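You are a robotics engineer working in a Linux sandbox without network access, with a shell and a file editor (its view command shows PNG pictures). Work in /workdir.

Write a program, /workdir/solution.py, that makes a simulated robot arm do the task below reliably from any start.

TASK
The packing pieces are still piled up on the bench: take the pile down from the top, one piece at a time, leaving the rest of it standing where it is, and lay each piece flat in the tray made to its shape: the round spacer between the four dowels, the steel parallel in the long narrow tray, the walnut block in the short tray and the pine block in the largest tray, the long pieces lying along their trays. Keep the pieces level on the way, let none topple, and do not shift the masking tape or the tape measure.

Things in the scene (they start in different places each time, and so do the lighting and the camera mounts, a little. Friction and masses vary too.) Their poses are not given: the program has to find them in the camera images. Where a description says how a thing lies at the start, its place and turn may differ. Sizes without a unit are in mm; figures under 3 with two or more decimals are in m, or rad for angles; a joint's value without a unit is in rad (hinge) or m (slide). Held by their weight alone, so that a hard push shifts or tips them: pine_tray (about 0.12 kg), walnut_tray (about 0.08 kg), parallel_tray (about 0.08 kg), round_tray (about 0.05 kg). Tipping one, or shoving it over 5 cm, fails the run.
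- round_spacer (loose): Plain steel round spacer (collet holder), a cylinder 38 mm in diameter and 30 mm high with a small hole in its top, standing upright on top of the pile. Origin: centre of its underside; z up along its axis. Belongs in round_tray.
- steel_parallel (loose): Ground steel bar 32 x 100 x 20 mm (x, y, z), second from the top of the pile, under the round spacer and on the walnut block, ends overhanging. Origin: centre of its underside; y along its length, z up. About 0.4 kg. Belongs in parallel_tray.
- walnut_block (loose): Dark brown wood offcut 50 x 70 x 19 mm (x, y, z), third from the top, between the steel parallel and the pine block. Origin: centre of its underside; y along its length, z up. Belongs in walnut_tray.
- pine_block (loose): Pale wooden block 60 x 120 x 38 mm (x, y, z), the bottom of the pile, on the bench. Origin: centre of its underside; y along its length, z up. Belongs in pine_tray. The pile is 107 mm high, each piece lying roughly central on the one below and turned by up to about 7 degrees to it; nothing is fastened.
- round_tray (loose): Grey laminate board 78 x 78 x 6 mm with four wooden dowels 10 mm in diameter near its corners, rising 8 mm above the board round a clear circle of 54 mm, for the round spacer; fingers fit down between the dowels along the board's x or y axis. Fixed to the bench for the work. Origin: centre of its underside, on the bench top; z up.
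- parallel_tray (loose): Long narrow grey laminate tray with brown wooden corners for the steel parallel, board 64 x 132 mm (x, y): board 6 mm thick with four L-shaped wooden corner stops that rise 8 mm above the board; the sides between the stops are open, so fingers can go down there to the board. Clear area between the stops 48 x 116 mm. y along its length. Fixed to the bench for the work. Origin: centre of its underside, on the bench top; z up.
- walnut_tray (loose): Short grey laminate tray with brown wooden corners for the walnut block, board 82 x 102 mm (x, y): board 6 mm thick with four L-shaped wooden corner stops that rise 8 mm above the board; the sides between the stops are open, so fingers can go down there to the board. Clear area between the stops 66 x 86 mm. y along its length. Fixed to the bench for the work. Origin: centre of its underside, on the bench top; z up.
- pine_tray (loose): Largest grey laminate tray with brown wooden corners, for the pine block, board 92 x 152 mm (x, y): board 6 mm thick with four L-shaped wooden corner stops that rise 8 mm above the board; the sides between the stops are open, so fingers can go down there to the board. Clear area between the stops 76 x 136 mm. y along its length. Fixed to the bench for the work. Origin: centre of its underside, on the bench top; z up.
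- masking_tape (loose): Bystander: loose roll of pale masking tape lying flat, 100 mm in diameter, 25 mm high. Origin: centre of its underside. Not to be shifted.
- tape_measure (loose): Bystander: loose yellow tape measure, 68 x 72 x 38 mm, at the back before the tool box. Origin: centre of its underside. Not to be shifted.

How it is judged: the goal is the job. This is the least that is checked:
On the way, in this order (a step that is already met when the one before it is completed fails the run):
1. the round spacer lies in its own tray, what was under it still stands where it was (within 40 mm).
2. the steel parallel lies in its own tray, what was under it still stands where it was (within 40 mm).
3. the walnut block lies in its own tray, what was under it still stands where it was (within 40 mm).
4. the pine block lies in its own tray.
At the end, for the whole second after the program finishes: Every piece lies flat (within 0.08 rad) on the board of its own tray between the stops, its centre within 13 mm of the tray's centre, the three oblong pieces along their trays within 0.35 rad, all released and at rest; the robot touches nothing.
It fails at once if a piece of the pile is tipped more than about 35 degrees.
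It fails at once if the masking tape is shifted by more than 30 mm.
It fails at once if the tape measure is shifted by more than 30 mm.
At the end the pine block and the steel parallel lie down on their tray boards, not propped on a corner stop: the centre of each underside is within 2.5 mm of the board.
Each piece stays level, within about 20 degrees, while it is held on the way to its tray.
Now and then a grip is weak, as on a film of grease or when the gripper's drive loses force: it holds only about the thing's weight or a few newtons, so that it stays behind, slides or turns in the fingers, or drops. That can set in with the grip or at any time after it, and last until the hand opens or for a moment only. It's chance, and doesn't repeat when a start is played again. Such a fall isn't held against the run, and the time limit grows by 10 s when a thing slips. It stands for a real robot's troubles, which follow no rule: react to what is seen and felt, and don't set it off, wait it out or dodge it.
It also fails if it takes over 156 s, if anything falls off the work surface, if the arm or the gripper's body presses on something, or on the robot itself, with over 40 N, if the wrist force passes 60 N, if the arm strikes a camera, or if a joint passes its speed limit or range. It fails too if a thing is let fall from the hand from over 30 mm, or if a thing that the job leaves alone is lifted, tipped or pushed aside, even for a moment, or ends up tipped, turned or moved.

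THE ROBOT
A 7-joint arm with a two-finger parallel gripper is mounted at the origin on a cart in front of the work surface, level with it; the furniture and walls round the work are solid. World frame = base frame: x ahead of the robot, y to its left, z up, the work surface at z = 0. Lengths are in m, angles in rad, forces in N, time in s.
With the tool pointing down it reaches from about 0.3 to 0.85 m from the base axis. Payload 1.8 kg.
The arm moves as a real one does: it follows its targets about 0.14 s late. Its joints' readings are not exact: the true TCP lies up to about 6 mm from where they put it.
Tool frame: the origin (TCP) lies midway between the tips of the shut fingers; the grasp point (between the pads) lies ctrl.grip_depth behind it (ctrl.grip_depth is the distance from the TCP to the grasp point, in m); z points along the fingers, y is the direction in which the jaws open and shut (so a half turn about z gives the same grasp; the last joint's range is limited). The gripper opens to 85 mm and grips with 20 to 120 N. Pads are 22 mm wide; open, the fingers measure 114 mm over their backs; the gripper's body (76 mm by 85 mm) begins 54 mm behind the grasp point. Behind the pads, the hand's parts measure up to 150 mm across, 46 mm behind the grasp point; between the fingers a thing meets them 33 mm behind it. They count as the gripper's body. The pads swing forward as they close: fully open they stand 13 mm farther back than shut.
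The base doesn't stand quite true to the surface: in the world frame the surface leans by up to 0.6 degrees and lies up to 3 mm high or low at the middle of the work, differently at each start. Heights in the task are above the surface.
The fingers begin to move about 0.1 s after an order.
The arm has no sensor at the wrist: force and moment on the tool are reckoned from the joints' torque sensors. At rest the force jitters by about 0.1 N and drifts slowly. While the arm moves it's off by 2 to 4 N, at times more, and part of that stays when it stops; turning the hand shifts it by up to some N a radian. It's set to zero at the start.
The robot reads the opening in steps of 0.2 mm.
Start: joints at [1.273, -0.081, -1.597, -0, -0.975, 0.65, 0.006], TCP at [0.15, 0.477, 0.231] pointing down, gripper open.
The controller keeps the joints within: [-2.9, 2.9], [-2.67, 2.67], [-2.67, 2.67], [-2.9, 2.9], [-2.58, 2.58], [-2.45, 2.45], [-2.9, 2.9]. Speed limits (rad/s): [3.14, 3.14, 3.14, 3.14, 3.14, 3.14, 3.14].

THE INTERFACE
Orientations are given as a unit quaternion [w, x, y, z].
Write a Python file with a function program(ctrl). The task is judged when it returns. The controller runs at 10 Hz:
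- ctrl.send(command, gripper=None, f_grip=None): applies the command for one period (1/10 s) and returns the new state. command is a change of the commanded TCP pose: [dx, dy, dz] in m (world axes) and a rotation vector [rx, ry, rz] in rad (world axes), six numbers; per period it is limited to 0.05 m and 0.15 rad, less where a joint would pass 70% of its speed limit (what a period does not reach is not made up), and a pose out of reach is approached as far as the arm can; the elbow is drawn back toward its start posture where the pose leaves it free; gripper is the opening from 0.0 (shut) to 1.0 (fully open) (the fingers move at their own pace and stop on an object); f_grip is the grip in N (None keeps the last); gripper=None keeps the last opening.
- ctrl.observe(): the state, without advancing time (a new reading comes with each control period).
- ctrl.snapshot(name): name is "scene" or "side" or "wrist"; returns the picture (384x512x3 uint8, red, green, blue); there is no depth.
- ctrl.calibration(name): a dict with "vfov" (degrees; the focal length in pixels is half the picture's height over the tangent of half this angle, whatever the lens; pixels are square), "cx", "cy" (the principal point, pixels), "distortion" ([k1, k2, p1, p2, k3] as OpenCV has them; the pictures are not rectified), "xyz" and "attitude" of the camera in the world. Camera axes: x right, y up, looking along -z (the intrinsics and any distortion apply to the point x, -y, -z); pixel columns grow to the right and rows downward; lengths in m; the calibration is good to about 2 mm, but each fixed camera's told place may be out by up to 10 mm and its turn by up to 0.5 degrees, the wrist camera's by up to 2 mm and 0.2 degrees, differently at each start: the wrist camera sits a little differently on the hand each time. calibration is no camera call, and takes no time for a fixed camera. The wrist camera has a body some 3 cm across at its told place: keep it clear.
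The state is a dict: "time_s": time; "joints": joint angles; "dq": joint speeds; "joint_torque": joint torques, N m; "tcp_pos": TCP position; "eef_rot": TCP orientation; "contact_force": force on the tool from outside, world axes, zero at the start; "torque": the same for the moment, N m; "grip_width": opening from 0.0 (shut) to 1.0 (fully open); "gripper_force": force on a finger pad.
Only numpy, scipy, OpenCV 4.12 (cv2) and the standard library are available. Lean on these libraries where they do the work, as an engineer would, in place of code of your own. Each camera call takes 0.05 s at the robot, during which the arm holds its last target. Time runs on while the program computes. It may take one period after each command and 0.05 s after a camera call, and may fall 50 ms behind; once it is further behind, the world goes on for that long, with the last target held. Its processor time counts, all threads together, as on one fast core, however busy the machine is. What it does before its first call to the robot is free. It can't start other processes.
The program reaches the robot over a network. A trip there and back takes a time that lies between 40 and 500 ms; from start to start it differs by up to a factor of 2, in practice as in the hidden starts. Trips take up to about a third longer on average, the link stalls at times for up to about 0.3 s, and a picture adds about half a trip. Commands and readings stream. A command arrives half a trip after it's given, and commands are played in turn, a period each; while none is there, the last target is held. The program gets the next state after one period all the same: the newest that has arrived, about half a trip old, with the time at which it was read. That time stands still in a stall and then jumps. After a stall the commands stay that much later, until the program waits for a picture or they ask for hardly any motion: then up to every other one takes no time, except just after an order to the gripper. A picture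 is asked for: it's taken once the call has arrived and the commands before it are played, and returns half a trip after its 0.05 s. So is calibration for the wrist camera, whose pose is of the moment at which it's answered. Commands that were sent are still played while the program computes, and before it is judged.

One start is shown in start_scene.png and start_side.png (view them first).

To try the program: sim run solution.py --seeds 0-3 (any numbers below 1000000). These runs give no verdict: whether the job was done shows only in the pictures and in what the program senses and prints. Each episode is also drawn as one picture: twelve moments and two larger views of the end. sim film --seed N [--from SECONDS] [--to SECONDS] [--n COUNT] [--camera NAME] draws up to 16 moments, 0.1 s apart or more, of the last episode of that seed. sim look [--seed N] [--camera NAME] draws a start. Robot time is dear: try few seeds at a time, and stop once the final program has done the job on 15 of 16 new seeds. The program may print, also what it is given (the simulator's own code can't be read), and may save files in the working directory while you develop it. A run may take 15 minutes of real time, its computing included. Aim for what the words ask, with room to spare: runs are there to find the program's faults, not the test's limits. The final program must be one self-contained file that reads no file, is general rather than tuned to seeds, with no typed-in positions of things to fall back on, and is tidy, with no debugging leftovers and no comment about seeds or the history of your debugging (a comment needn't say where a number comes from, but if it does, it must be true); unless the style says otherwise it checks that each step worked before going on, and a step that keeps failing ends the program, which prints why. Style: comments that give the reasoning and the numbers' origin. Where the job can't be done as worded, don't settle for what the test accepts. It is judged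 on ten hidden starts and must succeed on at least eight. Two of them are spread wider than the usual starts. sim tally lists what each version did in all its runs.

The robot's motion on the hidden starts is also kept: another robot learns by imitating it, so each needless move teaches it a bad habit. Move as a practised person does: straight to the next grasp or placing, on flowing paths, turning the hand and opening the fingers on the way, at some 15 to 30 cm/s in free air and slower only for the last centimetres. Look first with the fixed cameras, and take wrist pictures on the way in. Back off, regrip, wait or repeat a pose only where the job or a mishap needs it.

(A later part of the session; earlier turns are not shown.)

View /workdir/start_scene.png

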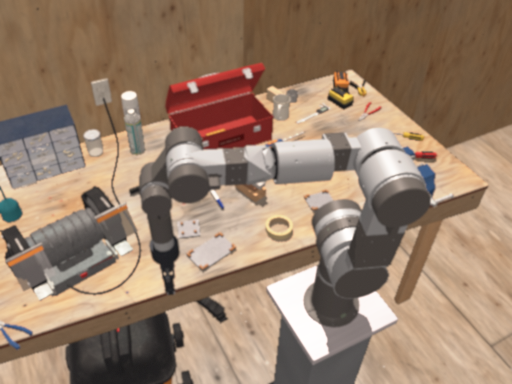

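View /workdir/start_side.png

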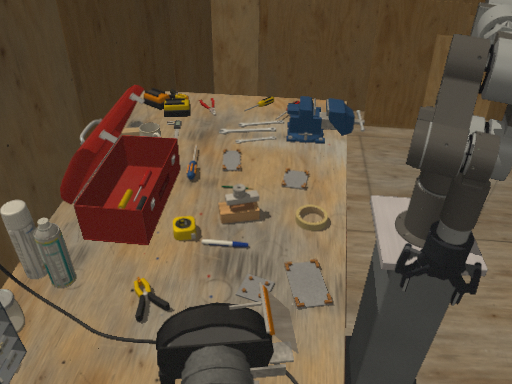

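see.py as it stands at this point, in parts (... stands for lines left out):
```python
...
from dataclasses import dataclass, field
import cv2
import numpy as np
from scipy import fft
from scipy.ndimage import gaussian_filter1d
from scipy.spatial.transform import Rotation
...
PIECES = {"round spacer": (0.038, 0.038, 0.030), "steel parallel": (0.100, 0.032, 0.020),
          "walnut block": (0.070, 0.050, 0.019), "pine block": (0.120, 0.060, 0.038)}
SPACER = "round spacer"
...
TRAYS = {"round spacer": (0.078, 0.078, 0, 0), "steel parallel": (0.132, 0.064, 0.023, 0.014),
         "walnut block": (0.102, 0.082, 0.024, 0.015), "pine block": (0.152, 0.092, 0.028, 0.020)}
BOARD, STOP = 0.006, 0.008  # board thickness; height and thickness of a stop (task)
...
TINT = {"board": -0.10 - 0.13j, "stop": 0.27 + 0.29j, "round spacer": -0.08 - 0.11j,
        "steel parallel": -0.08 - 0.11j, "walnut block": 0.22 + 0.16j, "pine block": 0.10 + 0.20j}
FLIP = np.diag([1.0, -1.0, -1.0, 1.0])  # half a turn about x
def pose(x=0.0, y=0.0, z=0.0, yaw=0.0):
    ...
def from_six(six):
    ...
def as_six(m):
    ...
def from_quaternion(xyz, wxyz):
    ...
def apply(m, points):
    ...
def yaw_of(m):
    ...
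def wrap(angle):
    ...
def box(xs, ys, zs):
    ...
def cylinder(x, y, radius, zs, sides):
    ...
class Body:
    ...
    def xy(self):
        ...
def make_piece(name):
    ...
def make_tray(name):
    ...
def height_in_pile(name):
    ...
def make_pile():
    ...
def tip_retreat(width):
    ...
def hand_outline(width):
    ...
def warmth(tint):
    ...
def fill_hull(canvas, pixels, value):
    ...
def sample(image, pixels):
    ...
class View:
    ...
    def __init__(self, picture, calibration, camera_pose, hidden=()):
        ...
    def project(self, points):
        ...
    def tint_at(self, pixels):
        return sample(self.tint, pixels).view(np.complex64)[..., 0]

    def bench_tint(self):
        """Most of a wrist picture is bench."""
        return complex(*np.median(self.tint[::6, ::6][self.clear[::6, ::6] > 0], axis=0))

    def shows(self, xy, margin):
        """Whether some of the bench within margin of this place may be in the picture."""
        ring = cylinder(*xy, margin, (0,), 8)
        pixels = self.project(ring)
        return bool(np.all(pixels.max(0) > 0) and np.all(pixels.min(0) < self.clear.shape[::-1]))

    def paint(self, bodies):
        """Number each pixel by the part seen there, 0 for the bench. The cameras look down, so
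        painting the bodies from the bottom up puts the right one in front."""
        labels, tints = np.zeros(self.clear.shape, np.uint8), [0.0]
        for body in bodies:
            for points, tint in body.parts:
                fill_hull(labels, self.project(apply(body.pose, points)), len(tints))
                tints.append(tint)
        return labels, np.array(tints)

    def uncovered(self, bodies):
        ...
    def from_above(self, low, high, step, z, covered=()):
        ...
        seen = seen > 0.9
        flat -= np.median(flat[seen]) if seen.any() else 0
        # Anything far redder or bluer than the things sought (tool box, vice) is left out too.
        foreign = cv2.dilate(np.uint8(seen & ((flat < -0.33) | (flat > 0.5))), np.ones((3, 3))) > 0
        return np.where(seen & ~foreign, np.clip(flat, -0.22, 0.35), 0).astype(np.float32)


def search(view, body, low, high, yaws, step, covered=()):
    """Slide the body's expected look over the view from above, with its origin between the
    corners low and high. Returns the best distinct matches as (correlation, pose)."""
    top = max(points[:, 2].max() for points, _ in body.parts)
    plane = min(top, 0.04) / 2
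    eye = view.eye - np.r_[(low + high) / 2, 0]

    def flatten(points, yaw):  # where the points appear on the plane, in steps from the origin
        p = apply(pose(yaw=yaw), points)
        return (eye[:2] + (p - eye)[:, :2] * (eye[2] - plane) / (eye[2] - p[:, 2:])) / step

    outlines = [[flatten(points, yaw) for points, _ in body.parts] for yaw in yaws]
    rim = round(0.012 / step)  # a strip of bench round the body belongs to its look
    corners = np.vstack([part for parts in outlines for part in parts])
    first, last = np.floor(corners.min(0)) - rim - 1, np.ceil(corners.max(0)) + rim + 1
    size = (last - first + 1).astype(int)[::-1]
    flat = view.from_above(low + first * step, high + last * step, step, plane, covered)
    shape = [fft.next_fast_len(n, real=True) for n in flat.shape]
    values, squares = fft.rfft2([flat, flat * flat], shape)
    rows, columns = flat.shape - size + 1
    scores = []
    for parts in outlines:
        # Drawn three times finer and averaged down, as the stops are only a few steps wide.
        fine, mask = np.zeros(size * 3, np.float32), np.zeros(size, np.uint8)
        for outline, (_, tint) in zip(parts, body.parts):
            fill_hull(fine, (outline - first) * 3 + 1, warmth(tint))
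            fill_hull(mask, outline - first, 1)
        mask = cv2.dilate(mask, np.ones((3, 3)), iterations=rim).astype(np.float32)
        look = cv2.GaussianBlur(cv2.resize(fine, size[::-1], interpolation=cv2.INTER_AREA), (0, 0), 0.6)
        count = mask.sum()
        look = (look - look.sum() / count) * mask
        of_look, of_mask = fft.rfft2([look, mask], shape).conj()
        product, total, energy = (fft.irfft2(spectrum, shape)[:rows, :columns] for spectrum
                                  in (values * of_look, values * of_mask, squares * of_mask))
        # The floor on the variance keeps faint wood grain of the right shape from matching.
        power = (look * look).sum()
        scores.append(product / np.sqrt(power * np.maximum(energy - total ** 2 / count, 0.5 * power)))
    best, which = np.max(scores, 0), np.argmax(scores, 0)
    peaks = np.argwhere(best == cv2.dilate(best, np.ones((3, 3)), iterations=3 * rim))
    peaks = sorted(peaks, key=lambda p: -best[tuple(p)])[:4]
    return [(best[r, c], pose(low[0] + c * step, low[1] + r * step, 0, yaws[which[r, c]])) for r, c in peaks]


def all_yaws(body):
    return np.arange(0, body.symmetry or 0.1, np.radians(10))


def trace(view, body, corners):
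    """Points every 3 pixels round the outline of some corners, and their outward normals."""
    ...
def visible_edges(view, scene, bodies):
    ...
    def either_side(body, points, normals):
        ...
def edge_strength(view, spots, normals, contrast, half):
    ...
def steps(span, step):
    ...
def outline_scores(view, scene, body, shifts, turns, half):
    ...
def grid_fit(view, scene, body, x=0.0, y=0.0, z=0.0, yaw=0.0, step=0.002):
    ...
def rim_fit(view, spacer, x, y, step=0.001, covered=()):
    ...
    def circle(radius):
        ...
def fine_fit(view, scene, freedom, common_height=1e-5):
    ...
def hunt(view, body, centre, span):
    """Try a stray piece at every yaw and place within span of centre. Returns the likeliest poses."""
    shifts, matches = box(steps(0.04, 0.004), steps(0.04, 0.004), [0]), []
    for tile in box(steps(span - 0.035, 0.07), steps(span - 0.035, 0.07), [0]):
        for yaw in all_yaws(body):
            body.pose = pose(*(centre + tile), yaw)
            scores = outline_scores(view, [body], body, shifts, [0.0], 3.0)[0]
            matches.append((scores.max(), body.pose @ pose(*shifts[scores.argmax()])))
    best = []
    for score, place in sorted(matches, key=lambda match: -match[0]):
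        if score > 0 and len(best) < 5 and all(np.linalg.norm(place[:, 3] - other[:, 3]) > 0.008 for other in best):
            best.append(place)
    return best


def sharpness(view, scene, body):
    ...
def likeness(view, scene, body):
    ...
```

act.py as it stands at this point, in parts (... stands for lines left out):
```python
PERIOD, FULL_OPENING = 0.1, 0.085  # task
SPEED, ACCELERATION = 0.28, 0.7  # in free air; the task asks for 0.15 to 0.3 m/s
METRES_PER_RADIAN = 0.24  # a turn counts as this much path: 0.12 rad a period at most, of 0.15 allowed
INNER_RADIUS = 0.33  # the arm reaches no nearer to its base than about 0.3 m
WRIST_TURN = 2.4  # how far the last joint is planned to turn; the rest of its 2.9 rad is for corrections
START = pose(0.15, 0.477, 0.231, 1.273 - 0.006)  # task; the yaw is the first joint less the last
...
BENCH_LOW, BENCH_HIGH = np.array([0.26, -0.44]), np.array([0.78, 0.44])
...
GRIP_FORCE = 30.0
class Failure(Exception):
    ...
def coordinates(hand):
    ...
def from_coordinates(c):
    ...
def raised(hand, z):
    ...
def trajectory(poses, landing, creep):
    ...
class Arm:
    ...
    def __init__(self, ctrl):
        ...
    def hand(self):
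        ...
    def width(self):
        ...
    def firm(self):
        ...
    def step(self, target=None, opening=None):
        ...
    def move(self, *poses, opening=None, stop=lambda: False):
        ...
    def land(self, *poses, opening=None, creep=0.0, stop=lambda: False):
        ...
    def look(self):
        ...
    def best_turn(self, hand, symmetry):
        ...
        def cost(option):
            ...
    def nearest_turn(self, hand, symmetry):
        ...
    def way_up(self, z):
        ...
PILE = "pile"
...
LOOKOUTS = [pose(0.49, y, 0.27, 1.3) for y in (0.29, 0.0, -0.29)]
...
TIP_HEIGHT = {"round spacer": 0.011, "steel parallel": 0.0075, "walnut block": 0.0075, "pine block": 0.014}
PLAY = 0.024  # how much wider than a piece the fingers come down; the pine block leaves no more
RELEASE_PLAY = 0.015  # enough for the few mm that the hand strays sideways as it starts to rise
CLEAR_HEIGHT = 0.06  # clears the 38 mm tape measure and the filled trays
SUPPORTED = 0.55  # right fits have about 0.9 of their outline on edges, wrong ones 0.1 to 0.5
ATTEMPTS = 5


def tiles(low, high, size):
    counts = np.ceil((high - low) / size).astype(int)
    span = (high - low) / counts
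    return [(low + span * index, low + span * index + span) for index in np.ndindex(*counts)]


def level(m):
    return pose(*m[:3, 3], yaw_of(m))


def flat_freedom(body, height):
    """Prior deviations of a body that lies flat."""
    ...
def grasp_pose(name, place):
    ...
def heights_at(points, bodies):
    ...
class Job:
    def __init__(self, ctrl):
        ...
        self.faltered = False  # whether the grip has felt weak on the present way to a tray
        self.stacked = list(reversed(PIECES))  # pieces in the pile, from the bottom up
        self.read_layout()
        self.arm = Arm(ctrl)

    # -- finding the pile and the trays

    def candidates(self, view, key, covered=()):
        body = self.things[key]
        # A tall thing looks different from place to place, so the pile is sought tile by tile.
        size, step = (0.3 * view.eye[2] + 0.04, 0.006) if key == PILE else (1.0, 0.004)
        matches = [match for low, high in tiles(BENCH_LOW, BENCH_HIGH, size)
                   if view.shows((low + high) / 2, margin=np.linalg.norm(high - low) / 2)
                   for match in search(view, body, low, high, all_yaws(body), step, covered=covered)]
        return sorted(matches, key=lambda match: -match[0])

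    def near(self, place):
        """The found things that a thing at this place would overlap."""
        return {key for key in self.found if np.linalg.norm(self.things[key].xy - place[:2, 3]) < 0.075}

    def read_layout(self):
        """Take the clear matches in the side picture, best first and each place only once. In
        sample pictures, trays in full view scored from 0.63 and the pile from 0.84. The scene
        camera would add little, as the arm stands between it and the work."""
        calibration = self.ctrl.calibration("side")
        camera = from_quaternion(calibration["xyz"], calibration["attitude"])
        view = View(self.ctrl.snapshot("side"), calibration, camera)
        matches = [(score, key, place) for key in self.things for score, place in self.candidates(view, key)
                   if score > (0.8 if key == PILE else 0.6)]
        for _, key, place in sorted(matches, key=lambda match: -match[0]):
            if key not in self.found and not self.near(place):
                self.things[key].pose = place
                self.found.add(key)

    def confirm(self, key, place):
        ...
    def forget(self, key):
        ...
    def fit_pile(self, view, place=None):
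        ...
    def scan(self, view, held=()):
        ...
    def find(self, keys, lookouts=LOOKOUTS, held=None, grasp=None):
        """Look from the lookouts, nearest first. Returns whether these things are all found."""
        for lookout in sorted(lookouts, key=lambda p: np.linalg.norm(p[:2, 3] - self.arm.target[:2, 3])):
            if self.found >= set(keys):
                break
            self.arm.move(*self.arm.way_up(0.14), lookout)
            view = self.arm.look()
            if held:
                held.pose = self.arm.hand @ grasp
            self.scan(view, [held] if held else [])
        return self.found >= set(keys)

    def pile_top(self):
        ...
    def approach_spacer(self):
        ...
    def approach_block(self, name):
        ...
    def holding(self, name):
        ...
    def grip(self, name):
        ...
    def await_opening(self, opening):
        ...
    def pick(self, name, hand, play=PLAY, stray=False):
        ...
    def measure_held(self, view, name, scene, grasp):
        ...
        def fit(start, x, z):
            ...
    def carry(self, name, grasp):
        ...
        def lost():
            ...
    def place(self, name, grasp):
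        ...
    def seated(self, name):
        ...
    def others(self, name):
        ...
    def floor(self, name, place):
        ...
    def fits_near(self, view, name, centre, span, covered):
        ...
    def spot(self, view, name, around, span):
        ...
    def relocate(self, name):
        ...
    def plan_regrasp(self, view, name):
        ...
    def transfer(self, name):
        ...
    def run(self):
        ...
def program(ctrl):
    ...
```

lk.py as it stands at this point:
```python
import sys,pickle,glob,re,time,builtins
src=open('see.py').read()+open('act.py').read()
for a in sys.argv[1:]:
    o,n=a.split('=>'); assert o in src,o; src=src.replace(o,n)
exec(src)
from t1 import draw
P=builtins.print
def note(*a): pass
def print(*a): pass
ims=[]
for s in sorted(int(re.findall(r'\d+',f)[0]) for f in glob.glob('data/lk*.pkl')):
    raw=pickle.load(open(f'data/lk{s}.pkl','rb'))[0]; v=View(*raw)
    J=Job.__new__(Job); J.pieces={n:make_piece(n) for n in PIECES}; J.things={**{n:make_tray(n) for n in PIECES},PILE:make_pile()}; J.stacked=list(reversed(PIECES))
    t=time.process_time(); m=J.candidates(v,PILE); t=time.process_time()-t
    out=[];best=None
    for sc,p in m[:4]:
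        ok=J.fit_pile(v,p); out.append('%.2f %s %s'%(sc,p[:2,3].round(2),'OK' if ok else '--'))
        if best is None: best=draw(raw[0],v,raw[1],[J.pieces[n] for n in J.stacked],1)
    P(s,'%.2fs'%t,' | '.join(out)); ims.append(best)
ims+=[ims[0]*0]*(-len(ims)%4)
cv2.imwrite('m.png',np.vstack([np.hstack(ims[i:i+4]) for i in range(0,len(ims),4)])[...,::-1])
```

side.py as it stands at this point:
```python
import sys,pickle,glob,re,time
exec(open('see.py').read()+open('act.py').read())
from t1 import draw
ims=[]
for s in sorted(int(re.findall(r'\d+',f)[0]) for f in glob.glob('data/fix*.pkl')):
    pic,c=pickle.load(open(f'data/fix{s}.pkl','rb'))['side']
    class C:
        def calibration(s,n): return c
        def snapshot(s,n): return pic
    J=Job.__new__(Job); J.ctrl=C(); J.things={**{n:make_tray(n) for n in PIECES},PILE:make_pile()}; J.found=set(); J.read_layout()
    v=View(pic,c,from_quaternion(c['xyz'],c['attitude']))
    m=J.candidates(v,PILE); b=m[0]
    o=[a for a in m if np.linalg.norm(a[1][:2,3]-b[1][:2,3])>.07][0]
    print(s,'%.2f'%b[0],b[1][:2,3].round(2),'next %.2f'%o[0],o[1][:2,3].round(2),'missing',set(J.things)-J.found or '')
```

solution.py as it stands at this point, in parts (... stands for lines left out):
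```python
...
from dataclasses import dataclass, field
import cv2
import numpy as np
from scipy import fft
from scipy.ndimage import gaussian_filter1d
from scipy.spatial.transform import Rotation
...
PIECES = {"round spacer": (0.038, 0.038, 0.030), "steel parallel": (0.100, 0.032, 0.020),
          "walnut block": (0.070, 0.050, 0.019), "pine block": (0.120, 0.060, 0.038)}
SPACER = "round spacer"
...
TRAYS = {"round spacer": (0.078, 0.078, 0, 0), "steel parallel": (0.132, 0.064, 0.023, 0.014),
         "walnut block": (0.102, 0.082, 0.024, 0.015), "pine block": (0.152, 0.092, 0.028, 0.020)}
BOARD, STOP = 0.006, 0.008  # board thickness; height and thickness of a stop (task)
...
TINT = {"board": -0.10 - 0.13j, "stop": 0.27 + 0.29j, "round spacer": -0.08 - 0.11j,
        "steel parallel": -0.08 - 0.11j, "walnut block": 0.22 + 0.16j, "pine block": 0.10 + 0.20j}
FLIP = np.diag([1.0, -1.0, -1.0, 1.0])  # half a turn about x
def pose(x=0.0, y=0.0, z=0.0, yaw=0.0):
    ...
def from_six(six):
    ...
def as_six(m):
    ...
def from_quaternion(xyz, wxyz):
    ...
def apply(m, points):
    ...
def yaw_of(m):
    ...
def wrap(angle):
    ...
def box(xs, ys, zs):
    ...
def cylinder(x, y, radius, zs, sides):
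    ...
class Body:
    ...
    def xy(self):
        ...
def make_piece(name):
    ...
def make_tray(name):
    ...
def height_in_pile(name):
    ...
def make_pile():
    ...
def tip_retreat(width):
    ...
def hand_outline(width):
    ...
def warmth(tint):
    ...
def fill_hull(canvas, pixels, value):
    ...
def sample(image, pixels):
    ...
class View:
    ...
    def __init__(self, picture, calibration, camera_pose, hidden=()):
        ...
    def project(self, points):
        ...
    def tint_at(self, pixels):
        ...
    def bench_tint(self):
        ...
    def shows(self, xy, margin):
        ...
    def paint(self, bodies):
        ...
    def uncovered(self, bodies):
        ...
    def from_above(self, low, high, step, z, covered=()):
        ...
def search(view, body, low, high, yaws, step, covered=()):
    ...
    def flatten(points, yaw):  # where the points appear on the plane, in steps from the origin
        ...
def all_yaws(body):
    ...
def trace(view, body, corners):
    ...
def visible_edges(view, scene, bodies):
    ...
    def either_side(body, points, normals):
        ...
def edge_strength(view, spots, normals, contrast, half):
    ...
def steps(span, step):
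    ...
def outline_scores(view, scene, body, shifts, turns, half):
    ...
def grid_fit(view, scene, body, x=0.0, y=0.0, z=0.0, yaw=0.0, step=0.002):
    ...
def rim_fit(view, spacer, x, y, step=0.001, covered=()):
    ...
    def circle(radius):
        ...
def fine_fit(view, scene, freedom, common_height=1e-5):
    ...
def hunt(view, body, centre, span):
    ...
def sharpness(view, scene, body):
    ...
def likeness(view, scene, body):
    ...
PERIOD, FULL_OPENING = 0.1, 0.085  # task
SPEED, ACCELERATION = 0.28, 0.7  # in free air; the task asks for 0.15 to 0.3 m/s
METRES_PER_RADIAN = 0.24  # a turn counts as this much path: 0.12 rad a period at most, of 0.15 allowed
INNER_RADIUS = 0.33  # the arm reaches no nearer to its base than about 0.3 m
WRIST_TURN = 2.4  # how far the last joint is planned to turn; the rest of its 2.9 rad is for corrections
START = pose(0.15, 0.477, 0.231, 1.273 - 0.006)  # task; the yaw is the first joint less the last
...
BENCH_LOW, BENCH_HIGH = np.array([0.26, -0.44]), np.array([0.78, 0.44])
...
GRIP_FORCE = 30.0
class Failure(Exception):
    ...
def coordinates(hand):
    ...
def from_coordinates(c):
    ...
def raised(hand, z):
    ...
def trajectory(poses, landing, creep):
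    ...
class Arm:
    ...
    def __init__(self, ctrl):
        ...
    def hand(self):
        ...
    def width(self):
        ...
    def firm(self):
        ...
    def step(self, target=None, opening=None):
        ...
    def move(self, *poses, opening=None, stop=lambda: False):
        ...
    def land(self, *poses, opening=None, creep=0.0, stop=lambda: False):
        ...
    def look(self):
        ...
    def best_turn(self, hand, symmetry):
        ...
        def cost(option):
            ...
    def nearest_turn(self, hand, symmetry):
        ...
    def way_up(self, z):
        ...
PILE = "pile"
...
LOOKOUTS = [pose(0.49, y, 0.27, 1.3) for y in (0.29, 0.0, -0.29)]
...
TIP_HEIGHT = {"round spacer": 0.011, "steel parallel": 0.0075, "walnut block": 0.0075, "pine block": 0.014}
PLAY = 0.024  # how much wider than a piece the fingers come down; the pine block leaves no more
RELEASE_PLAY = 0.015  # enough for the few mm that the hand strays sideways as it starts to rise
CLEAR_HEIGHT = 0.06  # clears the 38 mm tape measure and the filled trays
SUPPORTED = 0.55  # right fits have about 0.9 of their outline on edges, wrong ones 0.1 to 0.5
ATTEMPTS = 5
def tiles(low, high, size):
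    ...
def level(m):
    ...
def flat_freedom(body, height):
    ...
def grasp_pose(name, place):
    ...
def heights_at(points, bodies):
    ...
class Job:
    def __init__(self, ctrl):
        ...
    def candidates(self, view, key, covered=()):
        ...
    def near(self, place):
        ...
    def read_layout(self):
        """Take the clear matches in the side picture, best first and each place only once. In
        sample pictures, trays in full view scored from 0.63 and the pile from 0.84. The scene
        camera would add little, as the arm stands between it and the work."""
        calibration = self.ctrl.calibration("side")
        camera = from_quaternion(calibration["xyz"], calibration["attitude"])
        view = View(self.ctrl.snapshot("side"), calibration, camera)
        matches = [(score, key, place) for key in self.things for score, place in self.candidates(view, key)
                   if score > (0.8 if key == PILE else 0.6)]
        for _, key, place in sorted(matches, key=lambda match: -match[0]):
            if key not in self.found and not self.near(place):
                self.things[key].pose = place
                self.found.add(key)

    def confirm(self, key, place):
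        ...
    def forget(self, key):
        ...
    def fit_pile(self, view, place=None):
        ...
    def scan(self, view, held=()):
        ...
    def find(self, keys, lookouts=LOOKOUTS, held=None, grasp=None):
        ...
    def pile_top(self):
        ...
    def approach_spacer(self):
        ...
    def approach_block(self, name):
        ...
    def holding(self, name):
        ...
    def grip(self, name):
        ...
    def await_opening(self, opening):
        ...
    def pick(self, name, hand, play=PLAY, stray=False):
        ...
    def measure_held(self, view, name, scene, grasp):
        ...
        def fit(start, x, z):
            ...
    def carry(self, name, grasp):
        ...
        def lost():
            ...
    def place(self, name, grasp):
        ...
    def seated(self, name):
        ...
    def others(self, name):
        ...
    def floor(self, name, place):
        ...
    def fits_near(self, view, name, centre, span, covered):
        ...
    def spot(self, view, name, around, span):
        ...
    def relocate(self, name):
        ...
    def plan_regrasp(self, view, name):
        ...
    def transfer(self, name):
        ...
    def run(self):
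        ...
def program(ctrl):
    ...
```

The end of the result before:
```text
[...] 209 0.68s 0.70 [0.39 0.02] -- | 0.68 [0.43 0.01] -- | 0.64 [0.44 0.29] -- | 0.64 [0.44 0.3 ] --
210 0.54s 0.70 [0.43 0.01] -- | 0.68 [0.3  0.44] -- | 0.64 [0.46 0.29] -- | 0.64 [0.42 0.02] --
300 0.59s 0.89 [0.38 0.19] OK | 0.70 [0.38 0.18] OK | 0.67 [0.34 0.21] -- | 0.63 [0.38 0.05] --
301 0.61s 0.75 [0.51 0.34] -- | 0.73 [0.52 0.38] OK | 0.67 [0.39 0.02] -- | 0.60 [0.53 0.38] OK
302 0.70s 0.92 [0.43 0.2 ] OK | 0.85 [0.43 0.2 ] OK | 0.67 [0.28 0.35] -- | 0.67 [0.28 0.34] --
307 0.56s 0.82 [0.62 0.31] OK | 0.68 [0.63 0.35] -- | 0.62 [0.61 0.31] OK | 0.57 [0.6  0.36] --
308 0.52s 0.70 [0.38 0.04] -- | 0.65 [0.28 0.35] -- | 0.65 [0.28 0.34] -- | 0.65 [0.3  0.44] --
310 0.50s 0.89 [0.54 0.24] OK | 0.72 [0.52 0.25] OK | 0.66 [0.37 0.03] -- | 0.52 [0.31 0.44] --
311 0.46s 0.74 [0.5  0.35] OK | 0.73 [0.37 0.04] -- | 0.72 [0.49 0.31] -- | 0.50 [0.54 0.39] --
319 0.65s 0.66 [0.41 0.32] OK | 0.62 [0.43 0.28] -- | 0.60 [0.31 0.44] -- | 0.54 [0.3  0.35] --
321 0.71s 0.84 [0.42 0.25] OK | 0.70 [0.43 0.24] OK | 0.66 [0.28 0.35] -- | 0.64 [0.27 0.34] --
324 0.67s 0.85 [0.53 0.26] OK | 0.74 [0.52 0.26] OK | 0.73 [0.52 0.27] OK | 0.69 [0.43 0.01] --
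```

```bash
cd /workdir && cp see.py see_old.py && cp act.py act_old.py && python3 - <<'E'
s=open('see.py').read()
a=s.index('    def shows(self'); b=s.index('    def paint(self')
s=s[:a]+s[b:]
s=s.replace('''def all_yaws(body):''','''def warm_patches(view, low, high, covered=()):
    """The middles of the largest patches that are warmer than what lies round them."""
    step = 0.004
    flat = view.from_above(low, high, step, 0.03, covered)
    # The opening removes what is narrower than 84 mm, as the pile is, and leaves the bench's stains.
    excess = cv2.morphologyEx(flat, cv2.MORPH_TOPHAT, cv2.getStructuringElement(cv2.MORPH_ELLIPSE, (21, 21)))
    amount = cv2.GaussianBlur(np.float32((excess > 0.12) & (flat != 0)), (0, 0), 0.03 / step)
    return [low + step * np.array([c, r]) for r, c in summits(amount, 12)[:6] if amount[r, c] > 0.04]


def all_yaws(body):''')
s=s.replace('''    peaks = np.argwhere(best == cv2.dilate(best, np.ones((3, 3)), iterations=3 * rim))
    peaks = sorted(peaks, key=lambda p: -best[tuple(p)])[:4]
    return [(best[r, c], pose(low[0] + c * step, low[1] + r * step, 0, yaws[which[r, c]])) for r, c in peaks]
''','''    return [(best[r, c], pose(low[0] + c * step, low[1] + r * step, 0, yaws[which[r, c]]))
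            for r, c in summits(best, 3 * rim)[:4]]
''')
s=s.replace('''def search(view''','''def summits(values, radius):
    """Row and column of each value that is the largest within the radius, highest first."""
    peaks = np.argwhere(values == cv2.dilate(values, np.ones((3, 3)), iterations=radius))
    return peaks[np.argsort(-values[tuple(peaks.T)])]


def search(view''')
open('see.py','w').write(s)
s=open('act.py').read()
a=s.index('        # A tall thing looks'); b=s.index('        return sorted(matches, key=lambda match: -match[0])')
s=s[:a]+'''        if key != PILE:
            return search(view, body, BENCH_LOW, BENCH_HIGH, all_yaws(body), 0.004, covered)
        # A tall thing looks different from place to place, so the pile is sought patch by patch,
        # and then once more with its look worked out for the very place.
        matches = []
        for centre in warm_patches(view, BENCH_LOW, BENCH_HIGH, covered):
            _, place = search(view, body, centre - 0.045, centre + 0.045, all_yaws(body), 0.006, covered)[0]
            centre, yaws = place[:2, 3], yaw_of(place) + steps(0.27, 0.09)
            matches.append(search(view, body, centre - 0.016, centre + 0.016, yaws, 0.004, covered)[0])
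'''+s[b:]
a=s.index('def tiles('); b=s.index('def level(')
s=s[:a]+s[b:]
open('act.py','w').write(s)
E
python3 lk.py; sed -i 's/o=\[a for a in m if \(.*\)\]\[0\]/o=([a for a in m if \1]+[(0,np.eye(4))])[0]/' side.py; python3 side.py
```

```text
1 0.14s 0.75 [0.44 0.32] OK | 0.51 [0.75 0.05] -- | 0.33 [0.42 0.02] -- | 0.24 [0.51 0.46] --
5 0.16s 0.68 [0.56 0.38] OK | 0.40 [0.45 0.34] -- | 0.39 [0.45 0.38] -- | 0.26 [0.39 0.03] --
209 0.09s 0.72 [0.49 0.29] OK | 0.35 [0.39 0.02] -- | 0.24 [0.49 0.47] -- | 0.05 [0.8  0.32] --
210 0.09s 0.79 [0.5  0.32] OK | 0.37 [0.62 0.29] -- | 0.28 [0.41 0.02] -- | 0.05 [0.8  0.32] --
300 0.11s 0.89 [0.38 0.19] OK | 0.43 [0.62 0.28] -- | 0.42 [0.61 0.26] -- | 0.40 [0.74 0.11] --
301 0.15s 0.78 [0.52 0.38] OK | 0.42 [0.47 0.04] -- | 0.42 [0.47 0.04] -- | 0.38 [0.42 0.19] --
302 0.11s 0.92 [0.43 0.2 ] OK | 0.41 [0.7  0.08] -- | 0.22 [0.45 0.48] -- | 0.21 [0.38 0.02] --
307 0.14s 0.88 [0.62 0.31] OK | 0.33 [0.48 0.28] -- | 0.19 [0.39 0.02] -- | 0.13 [0.74 0.21] --
308 0.11s 0.70 [0.57 0.33] OK | 0.34 [0.73 0.1 ] -- | 0.33 [0.72 0.12] -- | 0.25 [0.38 0.03] --
310 0.10s 0.87 [0.54 0.24] OK | 0.36 [0.27 0.28] -- | 0.27 [0.48 0.02] -- | 0.21 [0.36 0.03] --
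311 0.10s 0.76 [0.5  0.35] OK | 0.42 [0.69 0.08] -- | 0.30 [0.36 0.03] -- | 0.20 [0.72 0.12] --
319 0.08s 0.72 [0.41 0.32] OK | 0.39 [0.73 0.15] -- | 0.16 [0.36 0.03] -- | 0.08 [0.8  0.31] --
321 0.07s 0.90 [0.42 0.25] OK | 0.36 [0.75 0.13] -- | 0.24 [0.46 0.48] -- | 0.15 [0.79 0.29] --
324 0.08s 0.85 [0.53 0.26] OK | 0.72 [0.28 0.34] -- | 0.31 [0.42 0.02] -- | 0.06 [0.8  0.32] --
0 0.72 [0.68 0.1 ] next 0.29 [ 0.76 -0.21] missing {'pile'}
1 0.71 [0.45 0.32] next 0.46 [0.56 0.11] missing {'pile', 'steel parallel'}
2 0.91 [ 0.6  -0.32] next 0.67 [0.43 0.01] missing 
3 0.91 [0.54 0.02] next 0.62 [0.37 0.32] missing 
4 0.89 [ 0.38 -0.23] next 0.65 [ 0.63 -0.38] missing {'steel parallel'}
5 0.53 [ 0.56 -0.38] next 0.30 [0.62 0.16] missing {'pile'}
6 0.65 [ 0.62 -0.38] next 0.59 [0.68 0.09] missing {'pile'}
7 0.94 [0.66 0.03] next 0.77 [ 0.38 -0.39] missing 
8 0.89 [0.6  0.03] next 0.71 [ 0.51 -0.22] missing {'pine block'}
9 0.33 [0.46 0.  ] next 0.21 [ 0.77 -0.22] missing {'pile', 'pine block'}
10 0.90 [ 0.6  -0.02] next 0.56 [ 0.26 -0.26] missing 
11 0.73 [ 0.52 -0.26] next 0.58 [0.46 0.34] missing {'pile'}
12 0.42 [0.6  0.32] next 0.39 [0.41 0.32] missing {'pile'}
13 0.48 [0.38 0.39] next 0.30 [ 0.76 -0.24] missing {'pile', 'pine block'}
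14 0.91 [0.61 0.02] next 0.63 [ 0.55 -0.36] missing 
15 0.91 [ 0.61 -0.01] next 0.33 [0.38 0.28] missing 
16 0.92 [ 0.55 -0.04] next 0.46 [ 0.6  -0.11] missing 
17 0.89 [0.41 0.27] next 0.59 [0.61 0.05] missing 
18 0.90 [0.6  0.25] next 0.59 [ 0.6  -0.19] missing {'round spacer'}
19 0.93 [0.66 0.02] next 0.62 [ 0.48 -0.33] missing {'pine block'}
20 0.88 [ 0.38 -0.38] next 0.43 [0.56 0.1 ] missing 
21 0.83 [ 0.48 -0.19] next 0.68 [0.65 0.08] missing {'round spacer'}
22 0.89 [0.6  0.03] next 0.63 [ 0.57 -0.27] missing {'pine block'}
23 0.89 [ 0.55 -0.31] next 0.46 [0.42 0.02] missing 
209 0.76 [0.5  0.28] next 0.67 [ 0.3  -0.24] missing {'pile', 'steel parallel'}
210 0.71 [0.51 0.31] next 0.33 [0.74 0.15] missing {'pile'}
300 0.90 [0.38 0.18] next 0.62 [ 0.48 -0.37] missing 
301 0.61 [ 0.63 -0.18] next 0.61 [0.5  0.06] missing {'pile'}
302 0.91 [0.43 0.21] next 0.63 [ 0.63 -0.38] missing {'pine block'}
303 0.86 [ 0.58 -0.05] next 0.41 [0.4  0.38] missing 
304 0.94 [ 0.7  -0.04] next 0.66 [ 0.49 -0.29] missing 
305 0.93 [ 0.5  -0.04] next 0.68 [ 0.61 -0.2 ] missing {'round spacer'}
306 0.58 [0.36 0.37] next 0.57 [ 0.69 -0.27] missing {'pile'}
307 0.93 [0.62 0.32] next 0.53 [ 0.5 -0.3] missing {'walnut block'}
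308 0.64 [0.58 0.31] next 0.44 [ 0.27 -0.3 ] missing {'pile'}
309 0.74 [ 0.3  -0.17] next 0.40 [ 0.25 -0.27] missing {'pile', 'walnut block'}
310 0.90 [0.53 0.24] next 0.65 [ 0.6  -0.37] missing 
311 0.62 [ 0.45 -0.36] next 0.60 [ 0.43 -0.01] missing {'pile'}
312 0.88 [ 0.61 -0.06] next 0.52 [ 0.49 -0.39] missing 
313 0.30 [ 0.78 -0.24] next 0.24 [0.64 0.19] missing {'pile'}
314 0.71 [ 0.31 -0.2 ] next 0.32 [0.63 0.13] missing {'pile', 'pine block'}
315 0.69 [0.66 0.09] next 0.30 [0.36 0.46] missing {'pile', 'steel parallel', 'walnut block'}
316 0.89 [ 0.49 -0.34] next 0.36 [ 0.78 -0.26] missing 
317 0.50 [0.62 0.1 ] next 0.46 [ 0.34 -0.27] missing {'pile', 'round spacer'}
318 0.51 [0.34 0.42] next 0.44 [0.59 0.16] missing {'pile', 'walnut block'}
319 0.72 [0.4  0.32] next 0.71 [ 0.39 -0.18] missing {'pile', 'walnut block'}
320 0.85 [ 0.61 -0.05] next 0.67 [ 0.56 -0.17] missing {'steel parallel'}
321 0.94 [0.42 0.24] next 0.42 [0.62 0.15] missing {'walnut block'}
322 0.92 [0.63 0.01] next 0.57 [ 0.57 -0.38] missing {'pine block'}
323 0.90 [ 0.64 -0.01] next 0.61 [ 0.59 -0.16] missing {'round spacer'}
324 0.86 [0.52 0.26] next 0.62 [ 0.62 -0.38] missing 
325 0.82 [ 0.42 -0.34] next 0.27 [0.43 0.36] missing {'round spacer'}
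326 0.89 [ 0.52 -0.3 ] next 0.35 [ 0.36 -0.33] missing 
327 0.90 [ 0.43 -0.16] next 0.55 [0.61 0.1 ] missing 
328 0.76 [ 0.52 -0.26] next 0.49 [0.66 0.11] missing {'pile'}
329 0.53 [0.37 0.4 ] next 0.34 [ 0.78 -0.23] missing {'pile'}
```

```bash
cd /workdir && python3 - <<'E'
o=open('see_old.py').read(); s=open('see.py').read()
s=s.replace('    def paint(self',o[o.index('    def shows(self'):o.index('    def paint(self')]+'    def paint(self')
open('see.py','w').write(s)
o=open('act_old.py').read(); s=open('act.py').read()
s=s.replace('def level(',o[o.index('def tiles('):o.index('def level(')]+'def level(')
a=s.index('    def candidates'); b=s.index('    def near(')
s=s[:a]+'''    def candidates(self, view, key, covered=()):
        """Scored poses at which a thing may stand, best first."""
        body = self.things[key]
        yaws = all_yaws(body)
        if key != PILE:
            return search(view, body, BENCH_LOW, BENCH_HIGH, yaws, 0.004, covered)
        # A tall thing looks different from place to place, so the pile is sought tile by tile.
        # From straight above it is only a thin warm frame, which matches only where the look was
        # worked out, so it is also sought round each warm patch.
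        rough = best_first(match for low, high in tiles(BENCH_LOW, BENCH_HIGH, 0.3 * view.eye[2] + 0.04)
                           if view.shows((low + high) / 2, margin=np.linalg.norm(high - low) / 2)
                           for match in search(view, body, low, high, yaws, 0.006, covered))[:5]
        rough += [search(view, body, centre - 0.045, centre + 0.045, yaws, 0.006, covered)[0]
                  for centre in warm_patches(view, BENCH_LOW, BENCH_HIGH, covered)]
        matches = []
        for _, place in best_first(rough):
            centre, yaws = place[:2, 3], yaw_of(place) + steps(0.27, 0.09)
            if all(np.linalg.norm(centre - other[:2, 3]) > 0.03 for _, other in matches):
                matches.append(search(view, body, centre - 0.02, centre + 0.02, yaws, 0.004, covered)[0])
        return best_first(matches)

'''+s[b:]
s=s.replace("for _, key, place in sorted(matches, key=lambda match: -match[0]):","for _, key, place in best_first(matches):")
open('act.py','w').write(s)
s=open('see.py').read()
s=s.replace("in sorted(matches, key=lambda match: -match[0]):","in best_first(matches):")
s=s.replace('''def summits(''','''def best_first(matches):
    return sorted(matches, key=lambda match: -match[0])


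def summits(''')
open('see.py','w').write(s)
E
python3 lk.py; python3 side.py
```

```text
1 0.47s 0.75 [0.44 0.32] OK | 0.63 [0.26 0.23] -- | 0.52 [0.75 0.05] -- | 0.42 [0.56 0.37] --
5 0.54s 0.78 [0.56 0.37] OK | 0.74 [0.28 0.35] -- | 0.70 [0.28 0.32] -- | 0.66 [0.29 0.42] --
209 0.36s 0.72 [0.49 0.29] OK | 0.63 [0.44 0.3 ] -- | 0.61 [0.26 0.23] -- | 0.39 [0.55 0.39] --
210 0.52s 0.79 [0.5  0.32] OK | 0.64 [0.26 0.23] -- | 0.55 [0.61 0.32] -- | 0.49 [0.3  0.44] --
300 0.72s 0.89 [0.38 0.19] OK | 0.51 [0.25 0.24] -- | 0.43 [0.62 0.28] -- | 0.42 [0.75 0.13] --
301 0.55s 0.78 [0.52 0.38] OK | 0.60 [0.24 0.23] -- | 0.59 [0.51 0.33] -- | 0.42 [0.47 0.04] --
302 0.70s 0.92 [0.43 0.2 ] OK | 0.77 [0.28 0.34] -- | 0.74 [0.28 0.32] -- | 0.73 [0.41 0.21] OK
307 0.41s 0.88 [0.62 0.31] OK | 0.55 [0.26 0.23] -- | 0.52 [0.64 0.35] -- | 0.39 [0.58 0.29] --
308 0.66s 0.70 [0.57 0.33] OK | 0.59 [0.29 0.42] -- | 0.56 [0.28 0.32] -- | 0.54 [0.26 0.24] --
310 0.41s 0.87 [0.54 0.24] OK | 0.36 [0.27 0.28] -- | 0.34 [0.47 0.31] -- | 0.27 [0.48 0.02] --
311 0.50s 0.77 [0.5  0.35] OK | 0.60 [0.48 0.31] -- | 0.54 [0.24 0.24] -- | 0.42 [0.69 0.08] --
319 0.44s 0.72 [0.41 0.32] OK | 0.44 [0.25 0.23] -- | 0.41 [0.73 0.17] -- | 0.41 [0.3  0.44] --
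321 0.39s 0.90 [0.42 0.25] OK | 0.57 [0.29 0.41] -- | 0.39 [0.75 0.13] -- | 0.25 [0.46 0.48] --
324 0.50s 0.85 [0.53 0.26] OK | 0.70 [0.28 0.32] -- | 0.65 [0.3  0.44] -- | 0.32 [0.42 0.02] --
0 0.90 [ 0.51 -0.31] next 0.72 [0.68 0.1 ] missing 
1 0.72 [ 0.48 -0.34] next 0.71 [0.45 0.32] missing {'pile', 'steel parallel'}
2 0.91 [ 0.6  -0.32] next 0.67 [0.43 0.01] missing 
3 0.91 [0.54 0.02] next 0.69 [ 0.49 -0.36] missing 
4 0.89 [ 0.38 -0.23] next 0.77 [ 0.56 -0.14] missing {'steel parallel'}
5 0.67 [ 0.57 -0.34] next 0.59 [ 0.46 -0.2 ] missing {'pile'}
6 0.92 [ 0.49 -0.32] next 0.65 [ 0.62 -0.38] missing 
7 0.94 [0.66 0.03] next 0.78 [ 0.38 -0.39] missing 
8 0.89 [0.6  0.03] next 0.71 [ 0.51 -0.22] missing {'pine block'}
9 0.86 [ 0.46 -0.25] next 0.69 [ 0.58 -0.31] missing {'pine block'}
10 0.90 [ 0.6  -0.02] next 0.76 [ 0.34 -0.13] missing 
11 0.93 [ 0.55 -0.24] next 0.59 [ 0.38 -0.21] missing 
12 0.91 [ 0.51 -0.32] next 0.66 [ 0.63 -0.39] missing 
13 0.92 [ 0.52 -0.28] next 0.69 [ 0.34 -0.19] missing {'pine block'}
14 0.91 [0.61 0.02] next 0.73 [ 0.59 -0.35] missing 
15 0.91 [ 0.61 -0.01] next 0.73 [ 0.48 -0.33] missing 
16 0.92 [ 0.55 -0.04] next 0.75 [ 0.34 -0.22] missing 
17 0.89 [0.41 0.27] next 0.74 [ 0.52 -0.36] missing 
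18 0.90 [0.6  0.25] next 0.75 [ 0.61 -0.17] missing {'round spacer'}
19 0.94 [0.66 0.02] next 0.67 [ 0.64 -0.37] missing {'pine block'}
20 0.89 [ 0.38 -0.39] next 0.69 [ 0.63 -0.38] missing 
21 0.87 [ 0.48 -0.19] next 0.68 [0.65 0.08] missing {'round spacer'}
22 0.89 [0.6  0.03] next 0.69 [ 0.58 -0.24] missing {'pine block'}
23 0.89 [ 0.55 -0.31] next 0.67 [0.36 0.38] missing 
209 0.76 [0.5  0.28] next 0.68 [ 0.31 -0.25] missing {'pile', 'steel parallel'}
210 0.71 [ 0.54 -0.35] next 0.71 [0.51 0.31] missing {'pile'}
300 0.90 [0.38 0.18] next 0.73 [ 0.37 -0.24] missing 
301 0.72 [ 0.51 -0.35] next 0.61 [ 0.63 -0.18] missing {'pile'}
302 0.92 [0.43 0.21] next 0.71 [ 0.59 -0.34] missing {'pine block'}
303 0.86 [ 0.58 -0.05] next 0.72 [ 0.59 -0.36] missing 
304 0.94 [ 0.7  -0.04] next 0.68 [ 0.59 -0.39] missing 
305 0.93 [ 0.49 -0.04] next 0.72 [ 0.61 -0.19] missing {'round spacer'}
306 0.83 [ 0.68 -0.24] next 0.69 [ 0.54 -0.36] missing 
307 0.93 [0.62 0.32] next 0.76 [ 0.56 -0.15] missing {'walnut block'}
308 0.73 [ 0.51 -0.34] next 0.72 [ 0.58 -0.36] missing {'pile'}
309 0.89 [ 0.57 -0.29] next 0.78 [ 0.33 -0.18] missing {'walnut block'}
310 0.90 [0.53 0.24] next 0.72 [ 0.51 -0.25] missing 
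311 0.70 [0.67 0.08] next 0.70 [ 0.5  -0.23] missing {'pile'}
312 0.88 [ 0.61 -0.06] next 0.78 [ 0.41 -0.24] missing 
313 0.93 [ 0.63 -0.31] next 0.72 [ 0.49 -0.34] missing 
314 0.90 [ 0.55 -0.26] next 0.71 [ 0.31 -0.19] missing {'pine block'}
315 0.86 [ 0.6  -0.32] next 0.69 [0.66 0.09] missing {'walnut block', 'steel parallel'}
316 0.89 [ 0.49 -0.34] next 0.69 [ 0.62 -0.39] missing 
317 0.91 [ 0.59 -0.35] next 0.64 [ 0.43 -0.21] missing {'round spacer'}
318 0.91 [ 0.32 -0.29] next 0.76 [ 0.47 -0.12] missing {'walnut block'}
319 0.72 [0.4  0.32] next 0.71 [ 0.39 -0.18] missing {'walnut block', 'pile'}
320 0.85 [ 0.61 -0.05] next 0.72 [ 0.35 -0.24] missing {'steel parallel'}
321 0.95 [0.42 0.24] next 0.71 [ 0.54 -0.16] missing {'walnut block'}
322 0.92 [0.63 0.02] next 0.71 [ 0.53 -0.36] missing {'pine block'}
323 0.90 [ 0.64 -0.01] next 0.70 [ 0.53 -0.37] missing {'round spacer'}
324 0.86 [0.52 0.26] next 0.72 [ 0.51 -0.33] missing 
325 0.81 [ 0.42 -0.33] next 0.72 [ 0.54 -0.19] missing {'round spacer'}
326 0.89 [ 0.52 -0.3 ] next 0.73 [ 0.32 -0.23] missing 
327 0.90 [ 0.43 -0.16] next 0.73 [ 0.52 -0.35] missing 
328 0.88 [ 0.52 -0.27] next 0.67 [ 0.44 -0.3 ] missing 
329 0.90 [ 0.49 -0.28] next 0.66 [ 0.63 -0.17] missing
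```

```bash
cd /workdir && python3 - <<'E'
s=open('act.py').read()
s=s.replace('''                break
            self.arm.move(*self.arm.way_up(0.14), lookout)
''','''                break
            if np.allclose(lookout, self.arm.target):
                continue  # its picture has just been searched
            self.arm.move(*self.arm.way_up(0.14), lookout)
''')
open('act.py','w').write(s)
E
cat > chain.py <<'E'
import sys,pickle,glob,re,time,builtins
exec(open('see.py').read()+open('act.py').read())
P=builtins.print
def note(*a): pass
def print(*a): pass
for s in sorted(int(re.findall(r'\d+',f)[0]) for f in glob.glob('data/lk*.pkl')):
    pic,c=pickle.load(open(f'data/fix{s}.pkl','rb'))['side']
    class C:
        def calibration(s,n): return c
        def snapshot(s,n): return pic
    Arm=lambda c:None
    t=time.process_time(); J=Job(C()); t=time.process_time()-t; miss=set(J.things)-J.found
    v=View(*pickle.load(open(f'data/lk{s}.pkl','rb'))[0]); t1=time.process_time(); J.scan(v)
    P(s,miss,'->',set(J.things)-J.found,'%.2f %.2f'%(t,time.process_time()-t1))
rng=np.random.default_rng(0)
for f in sorted(glob.glob('data/run*.pkl')):
    N,L=pickle.load(open(f,'rb')); c=[n for n in N if n[0]=='pile' and len(n[3])==4 and n[2][2][2,3]<.36]
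    if not c: continue
    tag,t,raw,bs=c[-1]; v=View(*raw); res=[]
    for k in range(8):
        J.stacked=list(reversed(PIECES)); pile=J.things[PILE]
        pile.pose=pose(*bs[1][1][:2,3]+rng.uniform(-.025,.025,2),0,yaw_of(bs[1][1])+rng.uniform(-.3,.3))
        m=search(v,pile,pile.xy-.04,pile.xy+.04,yaw_of(pile.pose)+steps(.45,.09),.003)
        r=next((i for i,(_,p) in enumerate(m) if J.fit_pile(v,p)),'X')
        res.append('%s:%.2f:%.0f'%(r,m[0][0],1e3*np.linalg.norm(J.pieces[SPACER].xy-bs[3][1][:2,3])))
    P(f,*res)
E
python3 chain.py
```

```text
1 {'pile', 'steel parallel'} -> set() 0.76 0.58
5 {'pile'} -> set() 0.48 0.45
209 {'pile', 'steel parallel'} -> set() 0.43 0.46
210 {'pile'} -> set() 0.41 0.58
300 set() -> set() 0.48 0.00
301 {'pile'} -> set() 0.45 0.50
302 {'pine block'} -> set() 0.54 0.17
307 {'walnut block'} -> set() 0.57 0.12
308 {'pile'} -> set() 0.54 0.61
310 set() -> set() 0.61 0.00
311 {'pile'} -> set() 0.53 0.69
319 {'pile', 'walnut block'} -> set() 0.75 0.61
321 {'walnut block'} -> set() 0.55 0.10
324 set() -> set() 0.54 0.00
data/run0.pkl 0:0.88:1 0:0.71:1 0:0.83:1 0:0.83:1 0:0.88:2 0:0.73:2 0:0.83:2 0:0.77:1
data/run1.pkl 0:0.66:0 0:0.62:0 0:0.67:0 0:0.66:0 0:0.63:0 0:0.68:0 0:0.66:0 0:0.67:0
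data/run10.pkl 0:0.74:0 0:0.74:1 0:0.83:0 0:0.84:1 0:0.85:0 0:0.84:1 0:0.73:0 0:0.76:1
data/run104.pkl 0:0.79:1 0:0.82:0 0:0.77:1 0:0.80:0 0:0.82:0 0:0.74:0 0:0.74:0 0:0.74:0
data/run105.pkl 0:0.90:0 0:0.84:0 0:0.81:1 0:0.86:0 0:0.88:0 0:0.89:1 0:0.83:0 0:0.89:1
data/run11.pkl 0:0.88:0 0:0.88:0 0:0.87:1 0:0.88:1 0:0.87:0 0:0.88:1 0:0.88:0 0:0.87:1
data/run12.pkl 0:0.83:0 0:0.86:0 0:0.82:0 0:0.86:0 0:0.84:0 0:0.83:0 0:0.82:0 0:0.85:0
data/run13.pkl 0:0.88:0 0:0.87:0 0:0.84:0 0:0.83:0 0:0.88:0 0:0.89:0 0:0.89:0 0:0.87:0
data/run14.pkl 0:0.72:0 0:0.71:1 0:0.66:1 0:0.73:1 0:0.71:1 0:0.74:0 0:0.76:0 0:0.69:0
data/run15.pkl 0:0.80:0 0:0.80:0 0:0.85:1 0:0.83:1 0:0.83:0 0:0.82:0 0:0.81:1 0:0.80:0
data/run16.pkl 0:0.91:0 0:0.93:0 0:0.91:0 0:0.90:0 0:0.87:0 0:0.93:0 0:0.91:0 0:0.92:0
data/run17.pkl 0:0.77:0 0:0.76:0 0:0.74:0 0:0.74:0 0:0.75:0 0:0.75:0 0:0.74:0 0:0.76:0
data/run18.pkl 0:0.89:0 0:0.91:0 0:0.90:0 0:0.87:0 0:0.87:0 0:0.89:0 0:0.87:0 0:0.90:0
data/run19.pkl 0:0.85:0 0:0.82:0 0:0.83:0 0:0.86:0 0:0.87:0 0:0.88:0 0:0.85:0 0:0.80:0
data/run2.pkl 0:0.78:1 0:0.81:1 0:0.77:1 0:0.76:1 0:0.73:1 0:0.76:1 0:0.77:1 0:0.81:1
data/run20.pkl 0:0.80:1 0:0.82:1 0:0.82:0 0:0.86:0 0:0.87:0 0:0.81:0 0:0.84:0 0:0.86:0
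data/run21.pkl 0:0.76:0 0:0.84:0 0:0.76:0 0:0.75:0 0:0.79:0 0:0.83:0 0:0.79:0 0:0.73:1
data/run22.pkl 0:0.83:0 0:0.85:0 0:0.77:0 0:0.82:0 0:0.87:0 0:0.83:0 0:0.89:1 0:0.87:0
data/run23.pkl 0:0.79:0 0:0.84:0 0:0.85:0 0:0.84:0 0:0.81:0 0:0.86:0 0:0.76:0 0:0.84:0
data/run24.pkl 0:0.83:0 0:0.88:0 0:0.83:0 0:0.77:0 0:0.84:0 0:0.81:0 0:0.82:0 0:0.78:0
data/run25.pkl 0:0.90:0 0:0.90:0 0:0.87:1 0:0.86:0 0:0.89:0 0:0.90:1 0:0.92:1 0:0.90:1
data/run3.pkl 0:0.78:0 0:0.77:1 0:0.79:0 0:0.74:1 0:0.79:1 0:0.76:0 0:0.67:0 0:0.79:0
data/run4.pkl 0:0.82:0 0:0.79:0 0:0.78:0 0:0.81:0 0:0.84:0 0:0.79:0 0:0.73:0 0:0.83:0
data/run5.pkl 0:0.82:0 0:0.77:0 0:0.80:0 0:0.79:1 0:0.77:1 0:0.75:0 0:0.82:1 0:0.81:1
data/run6.pkl 0:0.90:0 0:0.90:0 0:0.89:1 0:0.91:0 0:0.90:0 0:0.88:0 0:0.91:0 0:0.87:0
data/run7.pkl 0:0.91:0 0:0.94:0 0:0.92:0 0:0.93:0 0:0.92:0 0:0.94:0 0:0.93:0 0:0.91:0
data/run8.pkl 0:0.76:0 0:0.85:0 0:0.85:0 0:0.83:0 0:0.82:1 0:0.76:0 0:0.78:0 0:0.83:0
data/run9.pkl 0:0.86:0 0:0.88:0 0:0.87:0 0:0.86:0 0:0.81:0 0:0.83:0 0:0.84:0 0:0.87:0
```

```bash
cd /workdir && python3 - <<'E'
s=open('act.py').read()
o='''trays in full view scored from 0.63 and the pile from 0.84. The scene
        camera would add little, as the arm stands between it and the work."""'''
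assert o in s
s=s.replace(o,'''trays in full view scored from 0.63, the pile from 0.81 and its look-alikes
        up to 0.78. The scene camera would add little, as the arm stands between it and the work."""''')
open('act.py','w').write(s)
s=open('see.py').read()
o="    # The opening removes what is narrower than 84 mm, as the pile is, and leaves the bench's stains.\n"
assert o in s
s=s.replace(o,"    # The top-hat keeps what is under 84 mm wide, like the pile, and drops the bench's broad stains.\n")
open('see.py','w').write(s)
E
cat see.py act.py | grep -v '#DEV' > solution.py; awk 'length>120' solution.py; python3 -c "import solution"; sim run solution.py --seeds 209,210,400-407 | grep -v drawn
```

```text
seed 209: ran (56.83 s, 2.87 s of it while the program computed)
  peaks (forces smoothed over 0.04 s; joint_speed as a share of its limit): {'wrist_N': 6.6, 'joint_speed': 0.37}
  printed:
    The round spacer lies in its tray, 1 mm off centre.
    The steel parallel lies in its tray, 0 mm off centre.
    The walnut block lies in its tray, 3 mm off centre.
    The pine block is not in its tray; looking for it.
    The pine block lies in its tray, 1 mm off centre.
    Done.
seed 210: ran (45.39 s, 1.95 s of it while the program computed)
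  peaks (forces smoothed over 0.04 s; joint_speed as a share of its limit): {'wrist_N': 6.48, 'joint_speed': 0.2}
  printed:
    The round spacer lies in its tray, 1 mm off centre.
    The steel parallel lies in its tray, 1 mm off centre.
    The walnut block lies in its tray, 1 mm off centre.
    The pine block lies in its tray, 1 mm off centre.
    Done.
seed 400: ran (41.12 s, 0.79 s of it while the program computed)
  peaks (forces smoothed over 0.04 s; joint_speed as a share of its limit): {'wrist_N': 8.45, 'joint_speed': 0.35}
  printed:
    The round spacer lies in its tray, 0 mm off centre.
    The steel parallel lies in its tray, 0 mm off centre.
    The walnut block lies in its tray, 2 mm off centre.
    The pine block lies in its tray, 1 mm off centre.
    Done.
seed 401: ran (53.6 s, 2.36 s of it while the program computed)
  peaks (forces smoothed over 0.04 s; joint_speed as a share of its limit): {'wrist_N': 6.47, 'joint_speed': 0.35}
  printed:
    The round spacer lies in its tray, 1 mm off centre.
    The steel parallel lies in its tray, 4 mm off centre.
    The walnut block lies in its tray, 1 mm off centre.
    The pine block lies in its tray, 1 mm off centre.
    Done.
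seed 402: ran (50.93 s, 1.9 s of it while the program computed)
  peaks (forces smoothed over 0.04 s; joint_speed as a share of its limit): {'wrist_N': 7.14, 'joint_speed': 0.25}
  printed:
    The round spacer lies in its tray, 1 mm off centre.
    The steel parallel lies in its tray, 1 mm off centre.
    The walnut block is not in its tray; looking for it.
    The walnut block lies in its tray, 2 mm off centre.
    The pine block lies in its tray, 1 mm off centre.
    Done.
seed 403: ran (46.31 s, 1.1 s of it while the program computed)
  peaks (forces smoothed over 0.04 s; joint_speed as a share of its limit): {'wrist_N': 7.11, 'joint_speed': 0.28}
  printed:
    The round spacer lies in its tray, 2 mm off centre.
    The steel parallel lies in its tray, 0 mm off centre.
    The walnut block lies in its tray, 1 mm off centre.
    The pine block lies in its tray, 0 mm off centre.
    Done.
seed 404: ran (21.1 s, 2.7 s of it while the program computed)
  peaks (forces smoothed over 0.04 s; joint_speed as a share of its limit): {'wrist_N': 23.22, 'joint_speed': 0.27}
  printed:
    The round spacer is not in its tray; looking for it.
    Stopped: the round spacer is not to be seen lying flat near where it was lost
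seed 405: ran (55.14 s, 1.98 s of it while the program computed)
  peaks (forces smoothed over 0.04 s; joint_speed as a share of its limit): {'wrist_N': 6.99, 'joint_speed': 0.38}
  printed:
    The round spacer lies in its tray, 1 mm off centre.
    The steel parallel lies in its tray, 1 mm off centre.
    The walnut block is not in its tray; looking for it.
    The walnut block lies in its tray, 1 mm off centre.
    The pine block lies in its tray, 1 mm off centre.
    Done.
seed 406: ran (42.64 s, 0.88 s of it while the program computed)
  peaks (forces smoothed over 0.04 s; joint_speed as a share of its limit): {'wrist_N': 6.72, 'joint_speed': 0.31}
  printed:
    The round spacer lies in its tray, 1 mm off centre.
    The steel parallel lies in its tray, 1 mm off centre.
    The walnut block lies in its tray, 2 mm off centre.
    The pine block lies in its tray, 1 mm off centre.
    Done.
seed 407: ran (39.43 s, 0.72 s of it while the program computed)
  peaks (forces smoothed over 0.04 s; joint_speed as a share of its limit): {'wrist_N': 7.98, 'joint_speed': 0.31}
  printed:
    The round spacer lies in its tray, 1 mm off centre.
    The steel parallel lies in its tray, 0 mm off centre.
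    The walnut block lies in its tray, 0 mm off centre.
    The pine block lies in its tray, 1 mm off centre.
    Done.
10 run
```

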